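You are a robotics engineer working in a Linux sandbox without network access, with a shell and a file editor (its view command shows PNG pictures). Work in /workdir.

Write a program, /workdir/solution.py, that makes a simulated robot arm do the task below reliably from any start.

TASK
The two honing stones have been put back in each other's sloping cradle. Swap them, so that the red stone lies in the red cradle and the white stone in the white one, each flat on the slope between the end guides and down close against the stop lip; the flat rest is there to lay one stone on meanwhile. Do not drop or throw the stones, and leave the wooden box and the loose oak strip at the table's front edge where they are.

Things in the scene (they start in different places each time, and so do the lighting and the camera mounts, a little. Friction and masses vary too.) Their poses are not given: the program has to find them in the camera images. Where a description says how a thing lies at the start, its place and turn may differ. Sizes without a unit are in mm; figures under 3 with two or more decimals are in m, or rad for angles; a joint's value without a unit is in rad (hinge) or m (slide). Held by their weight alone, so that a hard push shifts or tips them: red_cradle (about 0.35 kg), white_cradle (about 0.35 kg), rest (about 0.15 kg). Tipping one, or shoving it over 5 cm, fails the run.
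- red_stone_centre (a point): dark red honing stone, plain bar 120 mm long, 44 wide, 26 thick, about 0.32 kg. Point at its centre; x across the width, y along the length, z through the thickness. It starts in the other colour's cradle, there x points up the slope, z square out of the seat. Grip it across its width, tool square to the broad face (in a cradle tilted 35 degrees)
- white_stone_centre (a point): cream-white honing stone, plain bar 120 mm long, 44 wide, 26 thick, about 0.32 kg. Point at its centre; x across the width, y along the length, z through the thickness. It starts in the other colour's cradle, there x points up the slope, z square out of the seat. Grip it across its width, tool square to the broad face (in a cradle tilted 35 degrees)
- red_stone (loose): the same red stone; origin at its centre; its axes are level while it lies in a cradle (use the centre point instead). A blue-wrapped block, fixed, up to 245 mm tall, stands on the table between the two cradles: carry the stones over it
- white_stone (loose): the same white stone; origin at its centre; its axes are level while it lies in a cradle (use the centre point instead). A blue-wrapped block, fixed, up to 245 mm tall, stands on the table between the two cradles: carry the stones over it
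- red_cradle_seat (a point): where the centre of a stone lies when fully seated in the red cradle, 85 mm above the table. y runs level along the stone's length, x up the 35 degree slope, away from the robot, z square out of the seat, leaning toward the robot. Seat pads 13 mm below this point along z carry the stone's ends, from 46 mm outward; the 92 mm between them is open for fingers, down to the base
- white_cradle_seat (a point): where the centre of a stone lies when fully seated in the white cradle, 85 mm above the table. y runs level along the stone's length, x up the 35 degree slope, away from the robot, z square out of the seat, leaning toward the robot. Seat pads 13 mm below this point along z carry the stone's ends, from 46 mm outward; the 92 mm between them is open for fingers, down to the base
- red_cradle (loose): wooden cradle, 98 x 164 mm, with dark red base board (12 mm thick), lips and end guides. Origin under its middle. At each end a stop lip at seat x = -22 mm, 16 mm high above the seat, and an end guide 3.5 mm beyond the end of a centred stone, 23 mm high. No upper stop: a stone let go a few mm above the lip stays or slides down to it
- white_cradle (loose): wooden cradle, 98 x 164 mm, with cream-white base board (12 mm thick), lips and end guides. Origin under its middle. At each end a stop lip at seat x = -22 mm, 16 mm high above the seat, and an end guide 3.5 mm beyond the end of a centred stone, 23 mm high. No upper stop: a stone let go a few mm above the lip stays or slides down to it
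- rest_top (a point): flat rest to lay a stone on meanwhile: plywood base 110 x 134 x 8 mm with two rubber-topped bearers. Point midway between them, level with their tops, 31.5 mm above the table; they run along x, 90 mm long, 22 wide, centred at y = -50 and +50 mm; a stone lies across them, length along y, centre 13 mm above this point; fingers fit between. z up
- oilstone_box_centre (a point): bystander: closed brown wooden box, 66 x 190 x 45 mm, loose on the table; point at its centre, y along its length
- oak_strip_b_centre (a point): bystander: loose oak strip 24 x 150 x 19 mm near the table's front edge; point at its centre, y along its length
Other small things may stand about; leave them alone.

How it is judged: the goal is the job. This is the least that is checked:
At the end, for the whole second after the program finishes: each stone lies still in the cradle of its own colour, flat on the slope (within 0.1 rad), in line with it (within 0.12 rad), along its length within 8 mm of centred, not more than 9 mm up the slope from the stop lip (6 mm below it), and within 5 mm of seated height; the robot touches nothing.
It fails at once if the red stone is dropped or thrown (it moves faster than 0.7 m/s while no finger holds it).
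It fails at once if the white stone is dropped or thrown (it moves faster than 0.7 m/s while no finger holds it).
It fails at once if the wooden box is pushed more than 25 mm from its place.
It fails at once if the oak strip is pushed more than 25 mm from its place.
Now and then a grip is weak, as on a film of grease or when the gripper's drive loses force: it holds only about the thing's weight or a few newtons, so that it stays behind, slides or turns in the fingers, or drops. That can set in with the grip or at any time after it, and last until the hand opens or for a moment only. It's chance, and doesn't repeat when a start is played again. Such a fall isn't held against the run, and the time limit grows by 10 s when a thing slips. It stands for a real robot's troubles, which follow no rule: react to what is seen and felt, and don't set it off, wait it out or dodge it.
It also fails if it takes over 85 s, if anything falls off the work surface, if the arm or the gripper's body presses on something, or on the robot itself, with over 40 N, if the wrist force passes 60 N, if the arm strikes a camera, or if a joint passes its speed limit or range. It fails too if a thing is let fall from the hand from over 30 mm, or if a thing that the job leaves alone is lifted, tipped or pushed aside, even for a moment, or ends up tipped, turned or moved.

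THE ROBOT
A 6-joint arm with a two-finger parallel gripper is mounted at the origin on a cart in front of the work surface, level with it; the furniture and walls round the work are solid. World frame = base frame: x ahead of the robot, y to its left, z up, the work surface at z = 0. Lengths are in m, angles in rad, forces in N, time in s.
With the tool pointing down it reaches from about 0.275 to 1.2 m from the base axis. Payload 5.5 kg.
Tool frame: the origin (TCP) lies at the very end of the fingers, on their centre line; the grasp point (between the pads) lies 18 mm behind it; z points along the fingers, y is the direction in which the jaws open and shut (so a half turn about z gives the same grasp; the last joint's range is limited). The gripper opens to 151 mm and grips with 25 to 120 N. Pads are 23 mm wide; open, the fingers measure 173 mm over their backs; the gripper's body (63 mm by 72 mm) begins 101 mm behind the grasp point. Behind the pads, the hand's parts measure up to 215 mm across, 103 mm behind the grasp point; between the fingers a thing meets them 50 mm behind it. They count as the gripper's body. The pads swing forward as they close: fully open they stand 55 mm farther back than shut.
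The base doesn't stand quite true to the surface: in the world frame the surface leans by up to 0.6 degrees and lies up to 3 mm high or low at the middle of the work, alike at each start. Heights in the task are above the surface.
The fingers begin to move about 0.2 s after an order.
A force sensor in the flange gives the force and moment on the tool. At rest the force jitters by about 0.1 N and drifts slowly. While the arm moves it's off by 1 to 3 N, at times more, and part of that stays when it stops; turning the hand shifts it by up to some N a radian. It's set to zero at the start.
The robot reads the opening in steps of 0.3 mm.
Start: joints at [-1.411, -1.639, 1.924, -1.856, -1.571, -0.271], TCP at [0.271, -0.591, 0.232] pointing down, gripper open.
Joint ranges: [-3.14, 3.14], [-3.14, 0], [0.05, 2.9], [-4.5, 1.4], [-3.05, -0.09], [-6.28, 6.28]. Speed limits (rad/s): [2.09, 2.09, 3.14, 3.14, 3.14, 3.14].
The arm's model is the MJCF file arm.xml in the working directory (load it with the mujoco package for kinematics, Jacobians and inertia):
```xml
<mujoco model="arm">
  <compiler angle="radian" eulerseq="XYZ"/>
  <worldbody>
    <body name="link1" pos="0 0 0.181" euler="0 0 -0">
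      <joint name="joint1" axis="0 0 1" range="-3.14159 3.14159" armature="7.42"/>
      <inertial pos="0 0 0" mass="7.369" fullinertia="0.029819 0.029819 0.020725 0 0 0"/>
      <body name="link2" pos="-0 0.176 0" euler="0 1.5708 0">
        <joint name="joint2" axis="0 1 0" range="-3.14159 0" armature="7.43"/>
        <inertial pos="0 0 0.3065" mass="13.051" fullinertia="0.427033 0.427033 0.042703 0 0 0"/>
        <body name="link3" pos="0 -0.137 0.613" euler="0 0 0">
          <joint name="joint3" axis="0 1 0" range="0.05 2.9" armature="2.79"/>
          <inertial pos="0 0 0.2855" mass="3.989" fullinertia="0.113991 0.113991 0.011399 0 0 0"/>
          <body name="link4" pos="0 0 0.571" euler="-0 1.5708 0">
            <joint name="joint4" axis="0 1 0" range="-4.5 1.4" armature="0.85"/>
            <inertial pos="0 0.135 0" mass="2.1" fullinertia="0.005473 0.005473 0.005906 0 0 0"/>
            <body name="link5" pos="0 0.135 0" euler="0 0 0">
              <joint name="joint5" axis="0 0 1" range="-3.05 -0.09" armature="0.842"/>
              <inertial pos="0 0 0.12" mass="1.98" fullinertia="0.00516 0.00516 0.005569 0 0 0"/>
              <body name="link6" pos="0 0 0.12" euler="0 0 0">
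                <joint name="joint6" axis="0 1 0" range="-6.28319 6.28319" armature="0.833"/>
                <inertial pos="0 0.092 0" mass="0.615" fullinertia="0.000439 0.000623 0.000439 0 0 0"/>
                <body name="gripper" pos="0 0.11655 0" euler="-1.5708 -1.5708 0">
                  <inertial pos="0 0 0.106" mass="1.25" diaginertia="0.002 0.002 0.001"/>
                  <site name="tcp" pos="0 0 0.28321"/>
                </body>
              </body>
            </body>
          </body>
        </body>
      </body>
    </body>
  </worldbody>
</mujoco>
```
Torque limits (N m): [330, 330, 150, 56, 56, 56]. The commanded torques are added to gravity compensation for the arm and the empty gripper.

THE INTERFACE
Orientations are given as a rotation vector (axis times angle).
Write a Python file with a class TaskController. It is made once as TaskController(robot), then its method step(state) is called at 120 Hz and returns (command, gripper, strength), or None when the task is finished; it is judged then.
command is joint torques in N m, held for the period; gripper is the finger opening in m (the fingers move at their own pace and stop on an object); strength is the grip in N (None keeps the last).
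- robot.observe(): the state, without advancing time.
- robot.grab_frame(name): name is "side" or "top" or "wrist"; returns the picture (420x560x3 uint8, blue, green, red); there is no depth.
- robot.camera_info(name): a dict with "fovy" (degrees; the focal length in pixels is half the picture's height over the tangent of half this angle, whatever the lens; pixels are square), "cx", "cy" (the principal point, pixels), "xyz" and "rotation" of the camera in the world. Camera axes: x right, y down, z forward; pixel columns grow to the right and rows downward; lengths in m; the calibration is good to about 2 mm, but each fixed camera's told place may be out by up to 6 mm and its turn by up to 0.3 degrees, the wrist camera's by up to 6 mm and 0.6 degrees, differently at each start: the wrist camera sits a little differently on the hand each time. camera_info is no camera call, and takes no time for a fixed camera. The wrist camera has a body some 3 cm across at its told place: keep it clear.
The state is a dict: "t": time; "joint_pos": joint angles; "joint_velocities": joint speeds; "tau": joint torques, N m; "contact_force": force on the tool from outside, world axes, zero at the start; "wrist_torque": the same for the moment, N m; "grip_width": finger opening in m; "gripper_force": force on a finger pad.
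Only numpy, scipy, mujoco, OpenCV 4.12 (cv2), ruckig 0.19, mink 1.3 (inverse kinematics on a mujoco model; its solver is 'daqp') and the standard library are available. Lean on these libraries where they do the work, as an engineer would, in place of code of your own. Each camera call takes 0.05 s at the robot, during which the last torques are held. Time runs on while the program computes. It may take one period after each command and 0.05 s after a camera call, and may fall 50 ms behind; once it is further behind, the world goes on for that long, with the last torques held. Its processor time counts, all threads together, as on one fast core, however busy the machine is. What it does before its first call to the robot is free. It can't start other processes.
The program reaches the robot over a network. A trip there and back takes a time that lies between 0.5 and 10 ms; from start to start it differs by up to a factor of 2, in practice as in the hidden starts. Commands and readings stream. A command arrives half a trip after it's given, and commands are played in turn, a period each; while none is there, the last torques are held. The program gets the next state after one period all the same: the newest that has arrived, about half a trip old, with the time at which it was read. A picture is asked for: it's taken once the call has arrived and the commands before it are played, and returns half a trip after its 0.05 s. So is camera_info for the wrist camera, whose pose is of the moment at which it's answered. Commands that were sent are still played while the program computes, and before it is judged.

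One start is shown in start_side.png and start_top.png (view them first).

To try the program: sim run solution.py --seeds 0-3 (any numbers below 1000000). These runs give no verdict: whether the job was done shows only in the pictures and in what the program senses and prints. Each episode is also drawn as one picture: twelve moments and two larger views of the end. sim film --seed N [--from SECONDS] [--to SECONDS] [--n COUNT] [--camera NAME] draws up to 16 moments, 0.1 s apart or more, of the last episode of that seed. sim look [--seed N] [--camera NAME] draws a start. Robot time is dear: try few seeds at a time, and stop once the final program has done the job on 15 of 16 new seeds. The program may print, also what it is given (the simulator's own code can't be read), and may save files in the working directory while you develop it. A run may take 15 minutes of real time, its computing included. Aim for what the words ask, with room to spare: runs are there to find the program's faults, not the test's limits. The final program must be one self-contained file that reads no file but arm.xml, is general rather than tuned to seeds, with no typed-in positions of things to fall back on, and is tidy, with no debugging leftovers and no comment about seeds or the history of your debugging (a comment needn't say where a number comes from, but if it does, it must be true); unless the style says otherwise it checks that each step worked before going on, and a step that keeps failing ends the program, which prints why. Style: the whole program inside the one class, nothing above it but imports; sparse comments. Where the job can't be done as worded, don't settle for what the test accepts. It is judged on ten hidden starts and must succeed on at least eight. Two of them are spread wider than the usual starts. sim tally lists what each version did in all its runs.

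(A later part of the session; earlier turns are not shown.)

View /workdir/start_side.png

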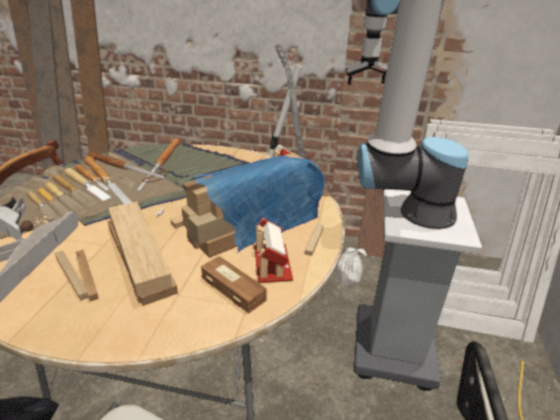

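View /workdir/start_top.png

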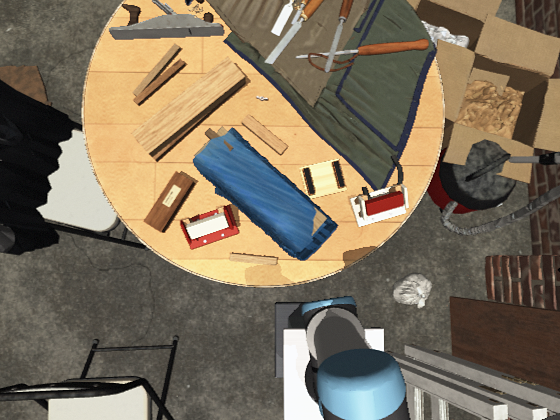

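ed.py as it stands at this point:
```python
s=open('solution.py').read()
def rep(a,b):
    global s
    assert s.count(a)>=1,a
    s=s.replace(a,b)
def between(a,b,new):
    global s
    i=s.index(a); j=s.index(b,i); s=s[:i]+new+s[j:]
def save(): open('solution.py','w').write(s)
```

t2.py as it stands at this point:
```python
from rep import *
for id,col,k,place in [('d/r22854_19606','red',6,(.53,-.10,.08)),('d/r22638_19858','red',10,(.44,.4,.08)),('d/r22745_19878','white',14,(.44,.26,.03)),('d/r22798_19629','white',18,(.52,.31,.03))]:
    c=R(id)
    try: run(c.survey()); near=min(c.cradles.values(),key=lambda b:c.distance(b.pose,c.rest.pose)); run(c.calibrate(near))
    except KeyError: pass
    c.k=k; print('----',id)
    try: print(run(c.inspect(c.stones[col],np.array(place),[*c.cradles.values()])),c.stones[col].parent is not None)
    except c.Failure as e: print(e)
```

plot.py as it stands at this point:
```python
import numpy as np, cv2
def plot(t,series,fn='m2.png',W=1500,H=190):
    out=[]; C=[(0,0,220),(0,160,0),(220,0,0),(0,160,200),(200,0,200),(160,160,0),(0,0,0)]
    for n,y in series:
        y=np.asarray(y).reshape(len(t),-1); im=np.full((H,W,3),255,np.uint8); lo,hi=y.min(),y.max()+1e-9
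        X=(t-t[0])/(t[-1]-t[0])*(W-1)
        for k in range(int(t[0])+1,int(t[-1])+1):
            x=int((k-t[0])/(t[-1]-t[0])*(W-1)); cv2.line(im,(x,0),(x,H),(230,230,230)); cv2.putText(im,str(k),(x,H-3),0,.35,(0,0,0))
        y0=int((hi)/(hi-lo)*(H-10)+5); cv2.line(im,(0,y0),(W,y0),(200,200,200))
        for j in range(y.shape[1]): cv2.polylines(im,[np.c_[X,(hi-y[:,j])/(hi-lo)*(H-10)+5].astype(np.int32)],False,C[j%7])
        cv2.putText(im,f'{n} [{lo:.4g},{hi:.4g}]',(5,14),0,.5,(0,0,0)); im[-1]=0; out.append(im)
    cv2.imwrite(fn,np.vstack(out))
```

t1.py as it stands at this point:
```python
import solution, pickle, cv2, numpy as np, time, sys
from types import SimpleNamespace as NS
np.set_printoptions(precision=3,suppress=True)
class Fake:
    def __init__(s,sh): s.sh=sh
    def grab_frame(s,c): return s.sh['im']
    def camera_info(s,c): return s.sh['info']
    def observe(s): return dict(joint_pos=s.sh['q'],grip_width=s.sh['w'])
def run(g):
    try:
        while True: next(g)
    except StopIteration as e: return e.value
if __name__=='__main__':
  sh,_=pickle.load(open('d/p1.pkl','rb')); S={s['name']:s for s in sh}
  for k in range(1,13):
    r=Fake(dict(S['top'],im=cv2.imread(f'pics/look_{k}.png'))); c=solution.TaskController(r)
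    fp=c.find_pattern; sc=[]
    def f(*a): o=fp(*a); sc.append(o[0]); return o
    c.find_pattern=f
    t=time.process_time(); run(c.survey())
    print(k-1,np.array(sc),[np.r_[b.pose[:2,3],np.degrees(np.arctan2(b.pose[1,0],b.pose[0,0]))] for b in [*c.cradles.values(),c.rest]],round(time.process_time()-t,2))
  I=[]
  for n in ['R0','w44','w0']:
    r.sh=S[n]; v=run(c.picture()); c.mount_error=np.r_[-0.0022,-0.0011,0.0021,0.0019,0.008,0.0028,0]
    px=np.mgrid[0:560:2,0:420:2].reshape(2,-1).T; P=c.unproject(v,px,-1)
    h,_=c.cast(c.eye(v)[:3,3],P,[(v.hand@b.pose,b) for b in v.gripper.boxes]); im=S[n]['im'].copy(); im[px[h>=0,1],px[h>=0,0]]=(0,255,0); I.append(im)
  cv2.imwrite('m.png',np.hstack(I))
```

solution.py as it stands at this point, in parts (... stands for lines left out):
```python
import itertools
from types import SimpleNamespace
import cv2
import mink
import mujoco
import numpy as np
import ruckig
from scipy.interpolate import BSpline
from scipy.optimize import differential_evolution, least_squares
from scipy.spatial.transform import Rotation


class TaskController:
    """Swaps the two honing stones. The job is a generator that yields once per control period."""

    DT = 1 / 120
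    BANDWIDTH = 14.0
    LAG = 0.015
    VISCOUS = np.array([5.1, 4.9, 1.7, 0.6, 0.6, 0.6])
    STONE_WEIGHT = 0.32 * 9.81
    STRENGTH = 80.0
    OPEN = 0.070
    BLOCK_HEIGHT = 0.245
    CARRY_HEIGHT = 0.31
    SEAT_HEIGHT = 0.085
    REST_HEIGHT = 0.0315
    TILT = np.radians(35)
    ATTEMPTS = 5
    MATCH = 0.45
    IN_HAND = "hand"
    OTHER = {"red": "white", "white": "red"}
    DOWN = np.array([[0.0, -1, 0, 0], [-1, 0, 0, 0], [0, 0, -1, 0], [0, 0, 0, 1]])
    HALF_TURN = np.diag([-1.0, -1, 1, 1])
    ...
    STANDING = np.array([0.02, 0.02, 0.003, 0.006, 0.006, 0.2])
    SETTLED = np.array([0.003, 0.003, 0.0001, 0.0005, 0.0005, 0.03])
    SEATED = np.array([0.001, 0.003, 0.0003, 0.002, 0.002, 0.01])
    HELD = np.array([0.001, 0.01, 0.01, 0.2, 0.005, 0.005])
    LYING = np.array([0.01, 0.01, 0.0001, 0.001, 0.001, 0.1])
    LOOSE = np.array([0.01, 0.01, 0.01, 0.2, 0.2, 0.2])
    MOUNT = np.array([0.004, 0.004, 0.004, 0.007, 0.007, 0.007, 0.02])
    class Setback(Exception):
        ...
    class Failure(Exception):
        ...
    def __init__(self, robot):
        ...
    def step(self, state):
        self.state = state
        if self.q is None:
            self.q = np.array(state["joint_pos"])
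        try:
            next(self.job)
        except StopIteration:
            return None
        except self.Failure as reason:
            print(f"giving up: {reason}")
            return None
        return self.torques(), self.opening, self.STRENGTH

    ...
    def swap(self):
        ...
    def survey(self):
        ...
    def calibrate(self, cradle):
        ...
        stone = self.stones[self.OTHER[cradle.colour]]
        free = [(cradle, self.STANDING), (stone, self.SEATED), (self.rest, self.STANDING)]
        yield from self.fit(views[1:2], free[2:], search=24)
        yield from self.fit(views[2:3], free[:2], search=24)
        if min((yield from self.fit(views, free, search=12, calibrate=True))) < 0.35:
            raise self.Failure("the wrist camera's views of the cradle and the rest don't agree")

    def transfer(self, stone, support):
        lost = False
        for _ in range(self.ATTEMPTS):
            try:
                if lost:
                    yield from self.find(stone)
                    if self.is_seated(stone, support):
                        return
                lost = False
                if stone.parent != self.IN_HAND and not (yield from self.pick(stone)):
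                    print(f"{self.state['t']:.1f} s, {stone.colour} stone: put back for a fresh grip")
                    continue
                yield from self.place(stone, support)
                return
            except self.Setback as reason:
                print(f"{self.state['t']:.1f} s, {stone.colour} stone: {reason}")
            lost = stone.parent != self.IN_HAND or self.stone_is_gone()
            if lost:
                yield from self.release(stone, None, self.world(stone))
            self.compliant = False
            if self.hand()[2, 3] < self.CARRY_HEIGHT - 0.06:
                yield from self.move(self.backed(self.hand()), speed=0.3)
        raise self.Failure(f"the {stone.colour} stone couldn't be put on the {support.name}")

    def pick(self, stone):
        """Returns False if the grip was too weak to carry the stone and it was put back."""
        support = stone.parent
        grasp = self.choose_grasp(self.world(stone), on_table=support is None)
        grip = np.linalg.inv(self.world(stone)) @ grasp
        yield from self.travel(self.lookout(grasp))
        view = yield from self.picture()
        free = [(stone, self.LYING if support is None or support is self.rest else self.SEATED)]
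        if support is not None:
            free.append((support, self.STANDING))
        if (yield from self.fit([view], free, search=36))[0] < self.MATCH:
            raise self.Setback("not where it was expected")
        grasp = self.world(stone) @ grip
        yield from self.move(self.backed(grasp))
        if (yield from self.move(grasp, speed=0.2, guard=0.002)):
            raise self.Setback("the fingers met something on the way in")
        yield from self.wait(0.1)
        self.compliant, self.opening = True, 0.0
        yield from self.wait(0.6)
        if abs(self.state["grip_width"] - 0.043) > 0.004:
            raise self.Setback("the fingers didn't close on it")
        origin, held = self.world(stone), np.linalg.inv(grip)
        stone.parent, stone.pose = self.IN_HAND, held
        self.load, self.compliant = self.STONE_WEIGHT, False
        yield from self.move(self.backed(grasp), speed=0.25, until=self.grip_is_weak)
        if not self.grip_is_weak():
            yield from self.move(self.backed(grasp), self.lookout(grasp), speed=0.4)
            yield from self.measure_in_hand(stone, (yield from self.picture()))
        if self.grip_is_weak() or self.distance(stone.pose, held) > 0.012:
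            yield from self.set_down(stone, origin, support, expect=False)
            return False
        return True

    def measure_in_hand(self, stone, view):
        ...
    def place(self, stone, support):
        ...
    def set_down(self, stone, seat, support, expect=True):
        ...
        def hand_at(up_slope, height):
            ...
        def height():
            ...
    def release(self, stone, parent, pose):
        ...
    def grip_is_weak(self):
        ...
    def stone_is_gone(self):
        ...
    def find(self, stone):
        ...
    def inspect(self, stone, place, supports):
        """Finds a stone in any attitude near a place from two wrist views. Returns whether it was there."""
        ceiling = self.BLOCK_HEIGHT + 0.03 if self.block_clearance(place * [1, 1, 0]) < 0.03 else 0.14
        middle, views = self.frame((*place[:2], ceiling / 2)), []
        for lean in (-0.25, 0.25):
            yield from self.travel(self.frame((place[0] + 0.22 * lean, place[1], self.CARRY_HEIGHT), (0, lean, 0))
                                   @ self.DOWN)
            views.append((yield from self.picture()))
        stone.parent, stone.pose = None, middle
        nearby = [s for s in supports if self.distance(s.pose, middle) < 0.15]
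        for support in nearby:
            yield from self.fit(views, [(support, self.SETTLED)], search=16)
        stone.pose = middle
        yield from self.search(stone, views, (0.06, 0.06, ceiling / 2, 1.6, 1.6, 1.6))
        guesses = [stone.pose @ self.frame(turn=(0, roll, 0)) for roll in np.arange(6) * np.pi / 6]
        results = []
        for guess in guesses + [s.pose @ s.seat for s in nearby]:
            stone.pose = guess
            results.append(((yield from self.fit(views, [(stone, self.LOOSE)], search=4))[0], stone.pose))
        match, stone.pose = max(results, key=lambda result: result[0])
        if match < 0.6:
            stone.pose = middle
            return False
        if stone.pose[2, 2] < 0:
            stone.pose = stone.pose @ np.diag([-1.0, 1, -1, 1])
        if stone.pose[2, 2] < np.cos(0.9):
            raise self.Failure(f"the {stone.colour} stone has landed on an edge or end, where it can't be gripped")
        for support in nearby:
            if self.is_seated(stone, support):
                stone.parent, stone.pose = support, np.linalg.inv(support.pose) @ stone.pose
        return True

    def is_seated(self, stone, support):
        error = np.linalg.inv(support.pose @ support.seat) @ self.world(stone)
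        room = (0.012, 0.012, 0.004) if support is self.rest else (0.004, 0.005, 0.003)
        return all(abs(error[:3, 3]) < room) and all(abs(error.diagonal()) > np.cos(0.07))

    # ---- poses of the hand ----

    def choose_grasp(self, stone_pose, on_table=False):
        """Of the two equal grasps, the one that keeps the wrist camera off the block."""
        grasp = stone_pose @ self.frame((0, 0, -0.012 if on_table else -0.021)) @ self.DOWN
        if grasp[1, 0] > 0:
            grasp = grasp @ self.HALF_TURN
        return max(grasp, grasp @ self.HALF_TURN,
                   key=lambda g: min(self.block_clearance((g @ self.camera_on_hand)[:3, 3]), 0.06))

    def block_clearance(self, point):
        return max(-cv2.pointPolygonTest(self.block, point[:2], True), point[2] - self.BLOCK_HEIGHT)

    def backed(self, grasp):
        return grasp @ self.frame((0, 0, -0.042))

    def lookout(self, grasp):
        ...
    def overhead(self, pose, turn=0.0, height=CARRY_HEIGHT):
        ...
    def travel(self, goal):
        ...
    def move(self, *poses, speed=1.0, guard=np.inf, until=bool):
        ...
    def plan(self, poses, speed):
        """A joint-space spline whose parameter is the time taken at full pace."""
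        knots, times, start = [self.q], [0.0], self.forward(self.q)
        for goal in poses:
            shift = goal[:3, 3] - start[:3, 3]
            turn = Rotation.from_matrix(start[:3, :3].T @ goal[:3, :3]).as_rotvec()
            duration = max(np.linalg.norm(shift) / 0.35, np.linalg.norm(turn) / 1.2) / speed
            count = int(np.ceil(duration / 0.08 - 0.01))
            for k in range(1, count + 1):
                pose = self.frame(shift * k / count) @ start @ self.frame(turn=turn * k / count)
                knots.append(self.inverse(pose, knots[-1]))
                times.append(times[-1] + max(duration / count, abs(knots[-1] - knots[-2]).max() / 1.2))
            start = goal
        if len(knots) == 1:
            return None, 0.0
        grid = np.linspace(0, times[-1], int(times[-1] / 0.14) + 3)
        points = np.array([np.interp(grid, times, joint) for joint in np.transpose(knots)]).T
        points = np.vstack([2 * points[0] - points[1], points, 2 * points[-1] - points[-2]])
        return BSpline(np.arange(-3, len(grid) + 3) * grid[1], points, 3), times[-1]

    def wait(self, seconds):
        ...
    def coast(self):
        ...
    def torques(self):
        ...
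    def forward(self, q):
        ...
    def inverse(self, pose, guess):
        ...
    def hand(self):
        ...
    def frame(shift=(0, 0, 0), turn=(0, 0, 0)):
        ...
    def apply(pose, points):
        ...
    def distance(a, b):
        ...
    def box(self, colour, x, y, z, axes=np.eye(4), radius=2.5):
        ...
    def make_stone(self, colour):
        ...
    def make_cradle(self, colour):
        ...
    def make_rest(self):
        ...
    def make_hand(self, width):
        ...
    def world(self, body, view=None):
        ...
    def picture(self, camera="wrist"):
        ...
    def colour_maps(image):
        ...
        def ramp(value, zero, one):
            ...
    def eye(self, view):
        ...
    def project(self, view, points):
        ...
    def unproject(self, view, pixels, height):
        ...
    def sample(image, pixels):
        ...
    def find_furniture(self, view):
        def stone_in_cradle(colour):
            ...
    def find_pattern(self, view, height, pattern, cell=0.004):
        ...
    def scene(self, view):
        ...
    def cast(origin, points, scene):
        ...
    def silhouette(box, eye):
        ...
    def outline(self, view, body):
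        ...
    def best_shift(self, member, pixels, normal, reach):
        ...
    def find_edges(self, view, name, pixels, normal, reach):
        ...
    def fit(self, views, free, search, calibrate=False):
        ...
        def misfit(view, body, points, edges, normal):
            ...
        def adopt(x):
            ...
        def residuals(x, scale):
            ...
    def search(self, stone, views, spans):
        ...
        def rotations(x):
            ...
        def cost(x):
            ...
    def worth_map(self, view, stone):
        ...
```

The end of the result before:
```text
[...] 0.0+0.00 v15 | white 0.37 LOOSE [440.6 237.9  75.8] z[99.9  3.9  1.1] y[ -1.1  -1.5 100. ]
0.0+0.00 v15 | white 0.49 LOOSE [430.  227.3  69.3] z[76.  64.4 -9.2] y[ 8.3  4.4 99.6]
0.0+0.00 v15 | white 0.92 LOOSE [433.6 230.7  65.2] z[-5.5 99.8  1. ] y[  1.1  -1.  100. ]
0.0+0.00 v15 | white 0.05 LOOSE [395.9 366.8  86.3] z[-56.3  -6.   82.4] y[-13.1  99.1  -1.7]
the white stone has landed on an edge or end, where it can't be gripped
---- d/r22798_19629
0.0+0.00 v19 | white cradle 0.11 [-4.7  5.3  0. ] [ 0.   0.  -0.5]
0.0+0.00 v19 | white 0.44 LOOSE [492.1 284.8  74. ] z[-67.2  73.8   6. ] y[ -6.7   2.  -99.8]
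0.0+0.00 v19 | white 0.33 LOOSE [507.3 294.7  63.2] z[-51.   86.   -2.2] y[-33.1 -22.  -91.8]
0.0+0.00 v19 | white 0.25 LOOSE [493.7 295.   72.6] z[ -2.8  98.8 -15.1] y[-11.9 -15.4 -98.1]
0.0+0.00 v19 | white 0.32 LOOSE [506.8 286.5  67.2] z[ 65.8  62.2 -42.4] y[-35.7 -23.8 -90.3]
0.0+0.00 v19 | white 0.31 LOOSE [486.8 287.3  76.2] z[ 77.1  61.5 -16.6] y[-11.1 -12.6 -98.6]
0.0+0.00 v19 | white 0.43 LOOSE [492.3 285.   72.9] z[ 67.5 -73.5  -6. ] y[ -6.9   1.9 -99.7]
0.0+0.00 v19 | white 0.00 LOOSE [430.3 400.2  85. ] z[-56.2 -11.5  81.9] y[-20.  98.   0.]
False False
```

```bash
cd /workdir; cat > e3.py <<'E'
from ed import *
between("        stone.parent, stone.pose = None, middle","        yield from self.search(stone, views, (0.06",'''        nearby = [s for s in supports if self.distance(s.pose, middle) < 0.15]
        for support in nearby:
            stone.parent, stone.pose, before = support, support.seat, support.pose
            if (yield from self.fit(views, [(support, self.SETTLED)], search=16))[0] < 0.3:
                support.pose = before
            match = (yield from self.fit(views, [(stone, self.LYING)], search=4))[0]
            if match > 0.85 and self.is_seated(stone, support):
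                return True
        stone.parent, stone.pose = None, middle
''')
rep("int(times[-1] / 0.14) + 3","int(times[-1] / 0.2) + 3")
save()
E
python e3.py; python t2.py | grep -v "v[234] \|mount" | sed 's/\[.*\] LOOSE/LOOSE/' | grep -v LOOSE
sed 's/w=14/w=20/; s#d/p1.pkl#d/p2.pkl#' p1.py > p2.py; sim run p2.py --seeds 0 | head -2; python - <<'E'
from plot import *
L=np.fromfile('d/p2.pkl.log').reshape(-1,57); L=L[L[:,0]>9]; t=L[:,0]
plot(t,[('qd err',L[:,7:13]-L[:,19:25]),('tau-ff',L[:,31:37]-L[:,37:43]),('F',L[:,43:46]),('dt',np.r_[0,np.diff(t)])])
E
```

View /workdir/m2.png

```text
---- d/r22854_19606
0.0+0.00 v7 | white cradle 0.89 [ 2.  -0.7  0. ] [-0. -0.  0.]
0.0+0.00 v7 | red 0.99 [-0.8  1.3 -0. ] [0. 0. 0.]
True True
---- d/r22638_19858
0.0+0.00 v11 | white cradle 0.86 [10.   2.6  0. ] [ 0.  -0.  -1.7]
0.0+0.00 v11 | red 0.44 [-13.2   2.3   0. ] [ 0.   0.  -0.1]
True False
---- d/r22745_19878
0.0+0.00 v15 | red cradle 0.89 [ 6.7 18.9  0. ] [ 0.  -0.  -2.8]
0.0+0.00 v15 | white 0.02 [-4.3 -0.   0. ] [0. 0. 0.]
the white stone has landed on an edge or end, where it can't be gripped
---- d/r22798_19629
0.0+0.00 v19 | white cradle 0.10 [-4.6  5.3  0. ] [ 0.   0.  -0.4]
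0.0+0.00 v19 | white 0.00 [0. 0. 0.] [ 0. -0.  0.]
False False
seed 0: stopped at 16.17 s: the force at the wrist passed 60 N (16.17 s)
  peaks (forces smoothed over 0.04 s; joint_speed as a share of its limit): {'wrist_N': 61.09, 'joint_speed': 0.39}
```

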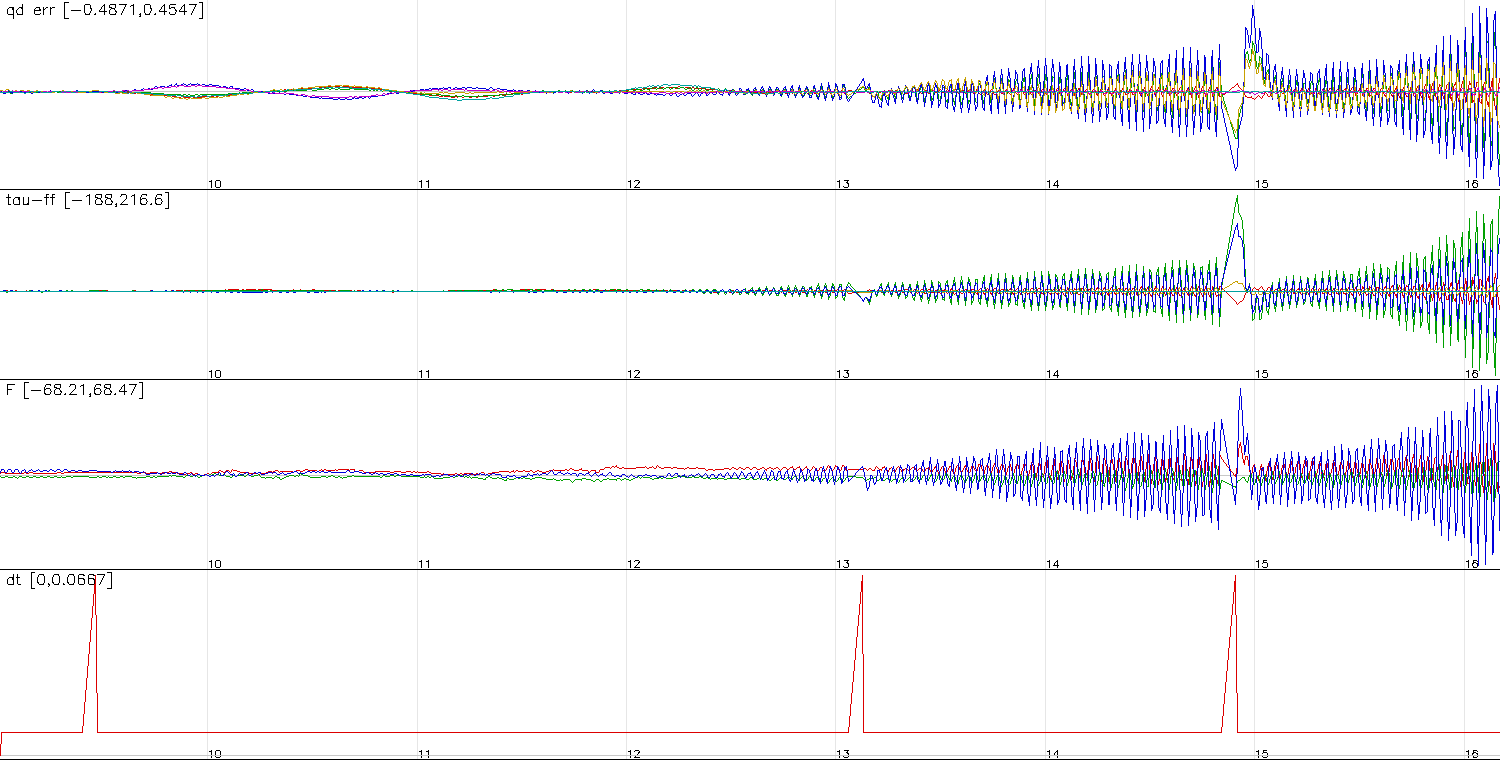

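```bash
cd /workdir; cat > ring.py <<'E'
import sys,numpy as np
from scipy.signal import butter,filtfilt,welch
for f in sys.argv[1:]:
    L=np.fromfile(f).reshape(-1,29)
    if len(L)<1500: continue
    b,a=butter(2,10,'high',fs=120); v=filtfilt(b,a,L[:,7:13],axis=0); n=len(v)//60; r=v[:n*60].reshape(n,60,6).std(1)*1e3
    k=(L[:,4]>.62)&(L[:,6]>.12); fr,P=welch(v[k,2],120,nperseg=60)
    d=np.diff(L[:,0]); print(f[2:],'p90',np.percentile(r,90,axis=0).round(1),'max',r.max(0).round(1),'peak',fr[P.argmax()],(P.max()/np.median(P)).round(1),'camdt',np.median(d[(d>.05)&(d<.1)]).round(3))
E
python ring.py d/r*.log
```

```text
r22062_19858.log p90 [1.6 1.7 2.  1.9 1.6 1.5] max [1.8 2.  4.6 7.6 4.5 2. ] peak 28.0 8.9 camdt 0.075
r22131_19390.log p90 [1.5 1.7 2.1 1.7 1.6 1.6] max [1.7 2.6 5.5 6.1 6.5 1.9] peak 28.0 10.8 camdt 0.075
r22131_19496.log p90 [1.6 1.6 2.  2.  1.6 1.5] max [ 1.8  3.8  8.  11.9 11.9  2. ] peak 28.0 8.4 camdt 0.075
r22131_19632.log p90 [1.6 1.7 1.8 1.8 1.7 1.6] max [1.8 2.3 4.5 6.2 6.5 1.9] peak 52.0 3.0 camdt 0.067
r22131_19858.log p90 [1.6 1.6 2.  1.9 1.6 1.6] max [1.9 5.5 6.8 6.1 4.9 2.2] peak 28.0 7.2 camdt 0.075
r22152_19463.log p90 [1.6 1.6 1.8 1.9 1.7 1.6] max [1.8 2.8 6.5 9.  9.6 1.7] peak 46.0 2.5 camdt 0.067
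r22174_19876.log p90 [1.5 1.6 1.8 1.8 1.7 1.6] max [1.8 2.  3.5 5.6 4.3 1.7] peak 48.0 2.5 camdt 0.067
r22292_19360.log p90 [1.5 1.7 2.1 1.8 1.6 1.5] max [2.  4.9 6.  7.3 5.5 1.9] peak 30.0 8.8 camdt 0.075
r22292_19537.log p90 [1.6 1.7 2.  1.9 1.6 1.5] max [1.9 4.5 6.3 7.9 7.3 1.8] peak 28.0 8.6 camdt 0.075
r22292_19874.log p90 [1.6 1.7 1.8 1.9 1.7 1.6] max [1.7 3.2 4.6 5.  4.9 2.1] peak 58.0 3.4 camdt 0.067
r22292_19928.log p90 [1.6 1.7 1.8 1.8 1.7 1.6] max [1.9 3.5 4.2 5.2 5.7 1.7] peak 52.0 1.9 camdt 0.067
r22343_19470.log p90 [1.6 1.7 2.  1.9 1.7 1.6] max [ 1.8  4.2  9.3 12.1 12.2  1.9] peak 28.0 6.4 camdt 0.075
r22344_19530.log p90 [1.6 1.7 2.3 2.  1.7 1.6] max [1.8 4.3 6.  9.4 8.2 1.9] peak 28.0 7.3 camdt 0.075
r22344_19709.log p90 [1.6 1.7 2.1 1.9 1.6 1.5] max [1.7 4.4 6.2 7.1 5.8 2.1] peak 28.0 11.1 camdt 0.075
r22347_19550.log p90 [1.6 1.6 1.7 1.8 1.7 1.7] max [1.8 1.9 3.1 5.2 4.  1.8] peak 40.0 2.4 camdt 0.067
r22638_19858.log p90 [1.6 1.7 2.  2.  1.6 1.6] max [1.7 4.5 6.1 7.5 4.8 2.2] peak 28.0 5.3 camdt 0.075
r22745_19878.log p90 [1.6 1.8 1.9 1.7 1.6 1.6] max [1.9 2.1 4.8 5.8 6.6 2. ] peak 28.0 11.9 camdt 0.075
r22798_19629.log p90 [1.6 1.7 1.7 1.7 1.6 1.6] max [1.7 3.  5.3 5.8 5.6 2. ] peak 58.0 1.9 camdt 0.067
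r22854_19606.log p90 [1.6 1.8 1.7 1.6 1.8 1.6] max [2.  2.3 4.2 3.1 5.8 1.8] peak 46.0 3.6 camdt 0.067
```

```bash
cd /workdir; cat > e4.py <<'E'
from ed import *
rep("    BANDWIDTH = 14.0\n","    BANDWIDTH = 13.0  # rad/s; much more excites a resonance of the arm near 28 Hz\n")
rep("1.6 * w *","1.4 * w *")
rep("except self.Failure as reason:","except (self.Failure, self.Setback) as reason:")
between("    def transfer(","    def pick(",'''    def transfer(self, stone, support):
        trouble = False
        for _ in range(self.ATTEMPTS):
            try:
                if trouble:
                    yield from self.recover(stone)
                    trouble = False
                if stone.parent is support:
                    return
                if stone.parent == self.IN_HAND or (yield from self.pick(stone)):
                    yield from self.place(stone, support)
                    return
                reason = "put back for a fresh grip"
            except self.Setback as setback:
                trouble, reason = True, setback
            print(f"{self.state['t']:.1f} s, {stone.colour} stone: {reason}")
        raise self.Failure(f"the {stone.colour} stone couldn't be put on the {support.name}")

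    def recover(self, stone):
        lost = stone.parent != self.IN_HAND or self.stone_is_gone()
        if lost:
            yield from self.release(stone, None, self.world(stone))
        self.compliant = False
        if self.hand()[2, 3] < self.BLOCK_HEIGHT:
            yield from self.move(self.backed(self.hand()), speed=0.3)
        if lost:
            yield from self.find(stone)

''')
between("    def choose_grasp","    def block_clearance",'''    def choose_grasp(self, stone_pose, loose=False):
        """Of the two equal grasps, the one that keeps the wrist camera off the block.

        A loose stone is gripped less deeply, as there's no gap under it for the fingertips.
        """
        def room(grasp):
            parts = [self.camera_on_hand[:3, 3], (0, 0.07, -0.09), (0, -0.07, -0.09)]
            return [self.block_clearance(point) for point in self.apply(grasp, np.array(parts))]

        grasp = stone_pose @ self.frame((0, 0, -0.012 if loose else -0.021)) @ self.DOWN
        if grasp[1, 0] > 0:
            grasp = grasp @ self.HALF_TURN
        grasp = max(grasp, grasp @ self.HALF_TURN, key=lambda g: min(room(g)[0], 0.06))
        if loose and min(room(grasp)) < 0:
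            raise self.Failure("the stone lies too close to the block for the hand")
        return grasp

''')
rep("on_table=support is None","loose=support is None")
save()
E
python e4.py; sed -n 1,330p solution.py; awk 'length>120' solution.py
for s in $(seq 100 139); do sim look --seed $s --camera top; done | sed 's/picture: //' > looks.txt
cat > t3.py <<'E'
from t1 import *
sh,_=pickle.load(open('d/p1.pkl','rb')); S={s['name']:s for s in sh}; I=[]
for f in open('looks.txt').read().split():
    im=cv2.imread(f); r=Fake(dict(S['top'],im=im)); c=solution.TaskController(r); fp=c.find_pattern; sc=[]
    def g(v,h,p):
        o=fp(v,h,p); u=c.project(v,o[1][:3,3]); v2=NS(**v.__dict__); v2.maps={k:cv2.circle(m.copy(),tuple(u.astype(int)),22,0,-1) for k,m in v.maps.items()}
        sc.append((o[0],fp(v2,h,p)[0])); return o
    c.find_pattern=g; run(c.survey()); v=c.first_view; im=im.copy()
    for b,col in zip([*c.cradles.values(),c.rest],[(255,0,0),(0,255,0),(255,0,255)]):
        P=c.project(v,c.apply(b.pose,np.array([[.03,.06,0],[.03,-.06,0],[-.03,-.06,0],[-.03,.06,0]]))); cv2.polylines(im,[P.astype(np.int32)],True,col)
    I.append(im[110:290,150:440]); print(np.array(sc).round(2).tolist())
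cv2.imwrite('m.png',np.vstack([np.hstack(I[r:r+5]) for r in range(0,40,5)]))
E
python t3.py | python -c "
import sys,numpy as np
A=np.array([eval(l) for l in sys.stdin]); print('best min',A[:,:,0].min(0),'second max',A[:,:,1].max(0),'margin',(A[:,:,0]-A[:,:,1]).min(0))"
```

View /workdir/m.png

```text
import itertools
from types import SimpleNamespace

import cv2
import mink
import mujoco
import numpy as np
import ruckig
from scipy.interpolate import BSpline
from scipy.optimize import differential_evolution, least_squares
from scipy.spatial.transform import Rotation


class TaskController:
    """Swaps the two honing stones. The job is a generator that yields once per control period."""

    DT = 1 / 120
    BANDWIDTH = 13.0  # rad/s; much more excites a resonance of the arm near 28 Hz
    LAG = 0.015
    VISCOUS = np.array([5.1, 4.9, 1.7, 0.6, 0.6, 0.6])
    STONE_WEIGHT = 0.32 * 9.81
    STRENGTH = 80.0
    OPEN = 0.070
    BLOCK_HEIGHT = 0.245
    CARRY_HEIGHT = 0.31
    SEAT_HEIGHT = 0.085
    REST_HEIGHT = 0.0315
    TILT = np.radians(35)
    ATTEMPTS = 5
    MATCH = 0.45
    IN_HAND = "hand"
    OTHER = {"red": "white", "white": "red"}
    DOWN = np.array([[0.0, -1, 0, 0], [-1, 0, 0, 0], [0, 0, -1, 0], [0, 0, 0, 1]])
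    HALF_TURN = np.diag([-1.0, -1, 1, 1])

    # Freedom of a body in a fit: standard deviations of its shift and turn, in its own axes.
    STANDING = np.array([0.02, 0.02, 0.003, 0.006, 0.006, 0.2])
    SETTLED = np.array([0.003, 0.003, 0.0001, 0.0005, 0.0005, 0.03])
    SEATED = np.array([0.001, 0.003, 0.0003, 0.002, 0.002, 0.01])
    HELD = np.array([0.001, 0.01, 0.01, 0.2, 0.005, 0.005])
    LYING = np.array([0.01, 0.01, 0.0001, 0.001, 0.001, 0.1])
    LOOSE = np.array([0.01, 0.01, 0.01, 0.2, 0.2, 0.2])
    MOUNT = np.array([0.004, 0.004, 0.004, 0.007, 0.007, 0.007, 0.02])

    class Setback(Exception):
        """A step went wrong and may be tried again."""

    class Failure(Exception):
        """The job can't go on."""

    def __init__(self, robot):
        self.robot = robot
        self.model = mujoco.MjModel.from_xml_path("arm.xml")
        self.data = mujoco.MjData(self.model)
        self.model.jnt_range += [0.015, -0.015]
        self.ik_state = mink.Configuration(self.model)
        self.ik_task = mink.FrameTask("tcp", "site", 1.0, 0.03, lm_damping=1.0)
        self.ik_limits = [mink.ConfigurationLimit(self.model)]
        self.state = self.q = None
        self.qd, self.qdd, self.bias = np.zeros((3, 6))
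        self.opening = self.OPEN
        self.load = 0.0
        self.compliant = self.coasting = False
        self.mount_error = np.zeros(7)
        self.slope = self.frame(turn=(0, -self.TILT, 0))
        self.block = self.first_view = self.camera_on_hand = None
        self.cradles = {c: self.make_cradle(c) for c in self.OTHER}
        self.stones = {c: self.make_stone(c) for c in self.OTHER}
        self.rest = self.make_rest()
        self.job = self.swap()

    def step(self, state):
        self.state = state
        if self.q is None:
            self.q = np.array(state["joint_pos"])
        try:
            next(self.job)
        except StopIteration:
            return None
        except (self.Failure, self.Setback) as reason:
            print(f"giving up: {reason}")
            return None
        return self.torques(), self.opening, self.STRENGTH

    # ---- the job ----

    def swap(self):
        yield from self.survey()
        near, far = sorted(self.cradles.values(), key=lambda c: self.distance(c.pose, self.rest.pose))
        yield from self.calibrate(near)
        yield from self.transfer(self.stones[far.colour], self.rest)
        yield from self.transfer(self.stones[near.colour], near)
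        yield from self.transfer(self.stones[far.colour], far)
        print("both stones are seated in their own cradles")

    def survey(self):
        view = self.first_view = yield from self.picture("top")
        blue = cv2.morphologyEx(np.uint8(view.maps["blue"] > 0.5), cv2.MORPH_OPEN, np.ones((5, 5)))
        yield from self.find_furniture(view)
        outlines = [self.unproject(view, cv2.convexHull(c)[:, 0], 0.6 * self.BLOCK_HEIGHT)[:, :2]
                    for c in cv2.findContours(blue, cv2.RETR_EXTERNAL, cv2.CHAIN_APPROX_SIMPLE)[0]]
        between = np.mean([c.pose[:2, 3] for c in self.cradles.values()], axis=0)
        if not outlines:
            raise self.Failure("the blue block isn't in the top picture")
        self.block = max(map(np.float32, outlines), key=lambda o: cv2.pointPolygonTest(o, between, True))

    def calibrate(self, cradle):
        """Fits the wrist camera's mounting error to views of a cradle and the rest from several sides."""
        grasp = self.choose_grasp(cradle.pose @ self.slope)
        poses = [self.overhead(grasp, 0.7), self.overhead(self.choose_grasp(self.rest.pose)),
                 self.overhead(grasp, -0.5), self.lookout(grasp)]
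        views = []
        for pose in poses:
            yield from self.travel(pose)
            views.append((yield from self.picture()))
        stone = self.stones[self.OTHER[cradle.colour]]
        free = [(cradle, self.STANDING), (stone, self.SEATED), (self.rest, self.STANDING)]
        yield from self.fit(views[1:2], free[2:], search=24)
        yield from self.fit(views[2:3], free[:2], search=24)
        if min((yield from self.fit(views, free, search=12, calibrate=True))) < 0.35:
            raise self.Failure("the wrist camera's views of the cradle and the rest don't agree")

    def transfer(self, stone, support):
        trouble = False
        for _ in range(self.ATTEMPTS):
            try:
                if trouble:
                    yield from self.recover(stone)
                    trouble = False
                if stone.parent is support:
                    return
                if stone.parent == self.IN_HAND or (yield from self.pick(stone)):
                    yield from self.place(stone, support)
                    return
                reason = "put back for a fresh grip"
            except self.Setback as setback:
                trouble, reason = True, setback
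            print(f"{self.state['t']:.1f} s, {stone.colour} stone: {reason}")
        raise self.Failure(f"the {stone.colour} stone couldn't be put on the {support.name}")

    def recover(self, stone):
        lost = stone.parent != self.IN_HAND or self.stone_is_gone()
        if lost:
            yield from self.release(stone, None, self.world(stone))
        self.compliant = False
        if self.hand()[2, 3] < self.BLOCK_HEIGHT:
            yield from self.move(self.backed(self.hand()), speed=0.3)
        if lost:
            yield from self.find(stone)

    def pick(self, stone):
        """Returns False if the grip was too weak to carry the stone and it was put back."""
        support = stone.parent
        grasp = self.choose_grasp(self.world(stone), loose=support is None)
        grip = np.linalg.inv(self.world(stone)) @ grasp
        yield from self.travel(self.lookout(grasp))
        view = yield from self.picture()
        free = [(stone, self.LYING if support is None or support is self.rest else self.SEATED)]
        if support is not None:
            free.append((support, self.STANDING))
        if (yield from self.fit([view], free, search=36))[0] < self.MATCH:
            raise self.Setback("not where it was expected")
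        grasp = self.world(stone) @ grip
        yield from self.move(self.backed(grasp))
        if (yield from self.move(grasp, speed=0.2, guard=0.002)):
            raise self.Setback("the fingers met something on the way in")
        yield from self.wait(0.1)
        self.compliant, self.opening = True, 0.0
        yield from self.wait(0.6)
        if abs(self.state["grip_width"] - 0.043) > 0.004:
            raise self.Setback("the fingers didn't close on it")
        origin, held = self.world(stone), np.linalg.inv(grip)
        stone.parent, stone.pose = self.IN_HAND, held
        self.load, self.compliant = self.STONE_WEIGHT, False
        yield from self.move(self.backed(grasp), speed=0.25, until=self.grip_is_weak)
        if not self.grip_is_weak():
            yield from self.move(self.backed(grasp), self.lookout(grasp), speed=0.4)
            yield from self.measure_in_hand(stone, (yield from self.picture()))
        if self.grip_is_weak() or self.distance(stone.pose, held) > 0.012:
            yield from self.set_down(stone, origin, support, expect=False)
            return False
        return True

    def measure_in_hand(self, stone, view):
        before = stone.pose
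        if (yield from self.fit([view], [(stone, self.HELD)], search=12))[0] < 0.65:
            stone.pose = before
            yield from self.search(stone, [view], (0.001, 0.05, 0.03, 1.2, 0.01, 0.01))
            if (yield from self.fit([view], [(stone, self.HELD)], search=4))[0] < self.MATCH:
                stone.pose = before
                raise self.Setback("not seen in the hand")

    def place(self, stone, support):
        yield from self.travel(self.lookout(self.choose_grasp(support.pose @ support.seat)))
        view = yield from self.picture()
        yield from self.measure_in_hand(stone, view)
        if (yield from self.fit([view], [(support, self.SETTLED)], search=20))[0] < 0.3:
            raise self.Setback(f"the {support.name} isn't where it was")
        seat = support.pose @ support.seat
        if self.world(stone)[:3, 1] @ seat[:3, 1] < 0:
            stone.pose = stone.pose @ self.HALF_TURN
        yield from self.set_down(stone, seat, support)
        view = yield from self.picture()
        match = yield from self.fit([view], [(stone, self.LYING), (support, self.SETTLED)], search=6)
        if match[0] < self.MATCH or not self.is_seated(stone, support):
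            raise self.Setback(f"not lying properly on the {support.name}")

    def set_down(self, stone, seat, support, expect=True):
        """Comes down just clear of any lip, feels for the seat, slides down to the lip and lets go."""
        def hand_at(up_slope, height):
            return seat @ self.frame((up_slope, 0, height)) @ np.linalg.inv(stone.pose)

        def height():
            return (np.linalg.inv(seat) @ self.world(stone))[2, 3]

        gap = 0.0 if support is None or support is self.rest else 0.004
        yield from self.move(hand_at(gap, min(height(), 0.04)), hand_at(gap, min(height(), 0.029)), speed=0.4)
        yield from self.wait(0.15 * expect)
        self.compliant = True
        early = yield from self.move(hand_at(gap, min(height(), 0.006)), speed=0.12, guard=0.0015)
        if early and expect:
            raise self.Setback("it met something on the way down")
        if not early:
            yield from self.move(hand_at(gap, -0.008), speed=0.04, guard=0.001)
        yield from self.move(hand_at(-gap / 4, height() - 0.0005), speed=0.06)
        yield from self.release(stone, support, seat if support is None else support.seat)
        grasp = self.hand()
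        yield from self.move(self.backed(grasp), self.lookout(grasp), speed=0.4)

    def release(self, stone, parent, pose):
        stone.parent, stone.pose = parent, pose
        if self.opening != self.OPEN:
            self.opening = self.OPEN
            yield from self.wait(0.2)
            self.load = 0.0
            yield from self.wait(0.35)
            if self.state["gripper_force"] > 5:
                raise self.Failure("the gripper didn't open")
        self.compliant = False

    def grip_is_weak(self):
        return self.state["gripper_force"] < 0.5 * self.STRENGTH

    def stone_is_gone(self):
        return self.load > 0 and self.state["grip_width"] < 0.036

    def find(self, stone):
        """Looks for a stone whose pose is in doubt: first where it was, then over the whole table."""
        last, taken = self.world(stone), self.stones[self.OTHER[stone.colour]].parent
        supports = [s for s in (*self.cradles.values(), self.rest) if s is not taken]
        if last[2, 3] < 0.18 and (yield from self.inspect(stone, last[:3, 3], supports)):
            return
        yield from self.travel(self.overhead(self.first_view.hand))
        top = yield from self.picture("top")
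        then, now = (np.minimum(v.maps[stone.colour], 1) for v in (self.first_view, top))
        fresh = (now - cv2.dilate(then, np.ones((3, 3))) > 0.5) & (self.worth_map(top, stone) > 0.3)
        centres = cv2.connectedComponentsWithStats(cv2.morphologyEx(np.uint8(fresh), cv2.MORPH_OPEN, np.ones((4, 4))))[3]
        blobs = [p for p in self.unproject(top, centres[1:], 0.03) if np.hypot(*(p - last[:3, 3])[:2]) < 0.45]
        for places in blobs, [s.pose[:3, 3] for s in supports]:
            for place in sorted(places, key=lambda p: np.hypot(*(p - last[:3, 3])[:2]))[:2]:
                if np.hypot(*place[:2]) > 0.36 and (yield from self.inspect(stone, place, supports)):
                    return
        raise self.Failure(f"the {stone.colour} stone can't be found")

    def inspect(self, stone, place, supports):
        """Finds a stone in any attitude near a place from two wrist views. Returns whether it was there."""
        ceiling = self.BLOCK_HEIGHT + 0.03 if self.block_clearance(place * [1, 1, 0]) < 0.03 else 0.14
        middle, views = self.frame((*place[:2], ceiling / 2)), []
        for lean in (-0.25, 0.25):
            yield from self.travel(self.frame((place[0] + 0.22 * lean, place[1], self.CARRY_HEIGHT), (0, lean, 0))
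                                   @ self.DOWN)
            views.append((yield from self.picture()))
        nearby = [s for s in supports if self.distance(s.pose, middle) < 0.15]
        for support in nearby:
            stone.parent, stone.pose, before = support, support.seat, support.pose
            if (yield from self.fit(views, [(support, self.SETTLED)], search=16))[0] < 0.3:
                support.pose = before
            match = (yield from self.fit(views, [(stone, self.LYING)], search=4))[0]
            if match > 0.85 and self.is_seated(stone, support):
                return True
        stone.parent, stone.pose = None, middle
        yield from self.search(stone, views, (0.06, 0.06, ceiling / 2, 1.6, 1.6, 1.6))
        guesses = [stone.pose @ self.frame(turn=(0, roll, 0)) for roll in np.arange(6) * np.pi / 6]
        results = []
        for guess in guesses + [s.pose @ s.seat for s in nearby]:
            stone.pose = guess
            results.append(((yield from self.fit(views, [(stone, self.LOOSE)], search=4))[0], stone.pose))
        match, stone.pose = max(results, key=lambda result: result[0])
        if match < 0.6:
            stone.pose = middle
            return False
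        if stone.pose[2, 2] < 0:
            stone.pose = stone.pose @ np.diag([-1.0, 1, -1, 1])
        if stone.pose[2, 2] < np.cos(0.9):
            raise self.Failure(f"the {stone.colour} stone has landed on an edge or end, where it can't be gripped")
        for support in nearby:
            if self.is_seated(stone, support):
                stone.parent, stone.pose = support, np.linalg.inv(support.pose) @ stone.pose
        return True

    def is_seated(self, stone, support):
        error = np.linalg.inv(support.pose @ support.seat) @ self.world(stone)
        room = (0.012, 0.012, 0.004) if support is self.rest else (0.004, 0.005, 0.003)
        return all(abs(error[:3, 3]) < room) and all(abs(error.diagonal()) > np.cos(0.07))

    # ---- poses of the hand ----

    def choose_grasp(self, stone_pose, loose=False):
        """Of the two equal grasps, the one that keeps the wrist camera off the block.

        A loose stone is gripped less deeply, as there's no gap under it for the fingertips.
        """
        def room(grasp):
            parts = [self.camera_on_hand[:3, 3], (0, 0.07, -0.09), (0, -0.07, -0.09)]
            return [self.block_clearance(point) for point in self.apply(grasp, np.array(parts))]

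        grasp = stone_pose @ self.frame((0, 0, -0.012 if loose else -0.021)) @ self.DOWN
        if grasp[1, 0] > 0:
            grasp = grasp @ self.HALF_TURN
        grasp = max(grasp, grasp @ self.HALF_TURN, key=lambda g: min(room(g)[0], 0.06))
        if loose and min(room(grasp)) < 0:
            raise self.Failure("the stone lies too close to the block for the hand")
        return grasp

    def block_clearance(self, point):
        return max(-cv2.pointPolygonTest(self.block, point[:2], True), point[2] - self.BLOCK_HEIGHT)

    def backed(self, grasp):
        return grasp @ self.frame((0, 0, -0.042))

        centres = cv2.connectedComponentsWithStats(cv2.morphologyEx(np.uint8(fresh), cv2.MORPH_OPEN, np.ones((4, 4))))[3]
                               centre=np.array([info["cx"], info["cy"]]), pose=self.frame(info["xyz"], info["rotation"]),
                solid_angle = np.maximum((normals @ turns @ base[:3, :3].T * ray).sum(-1), 0) / (ray * ray).sum(-1) ** 1.5
best min [1.78999996 2.         1.32000005] second max [1.21000004 1.45000005 1.64999998] margin [0.68999994 0.6099999  0.0200001 ]
```

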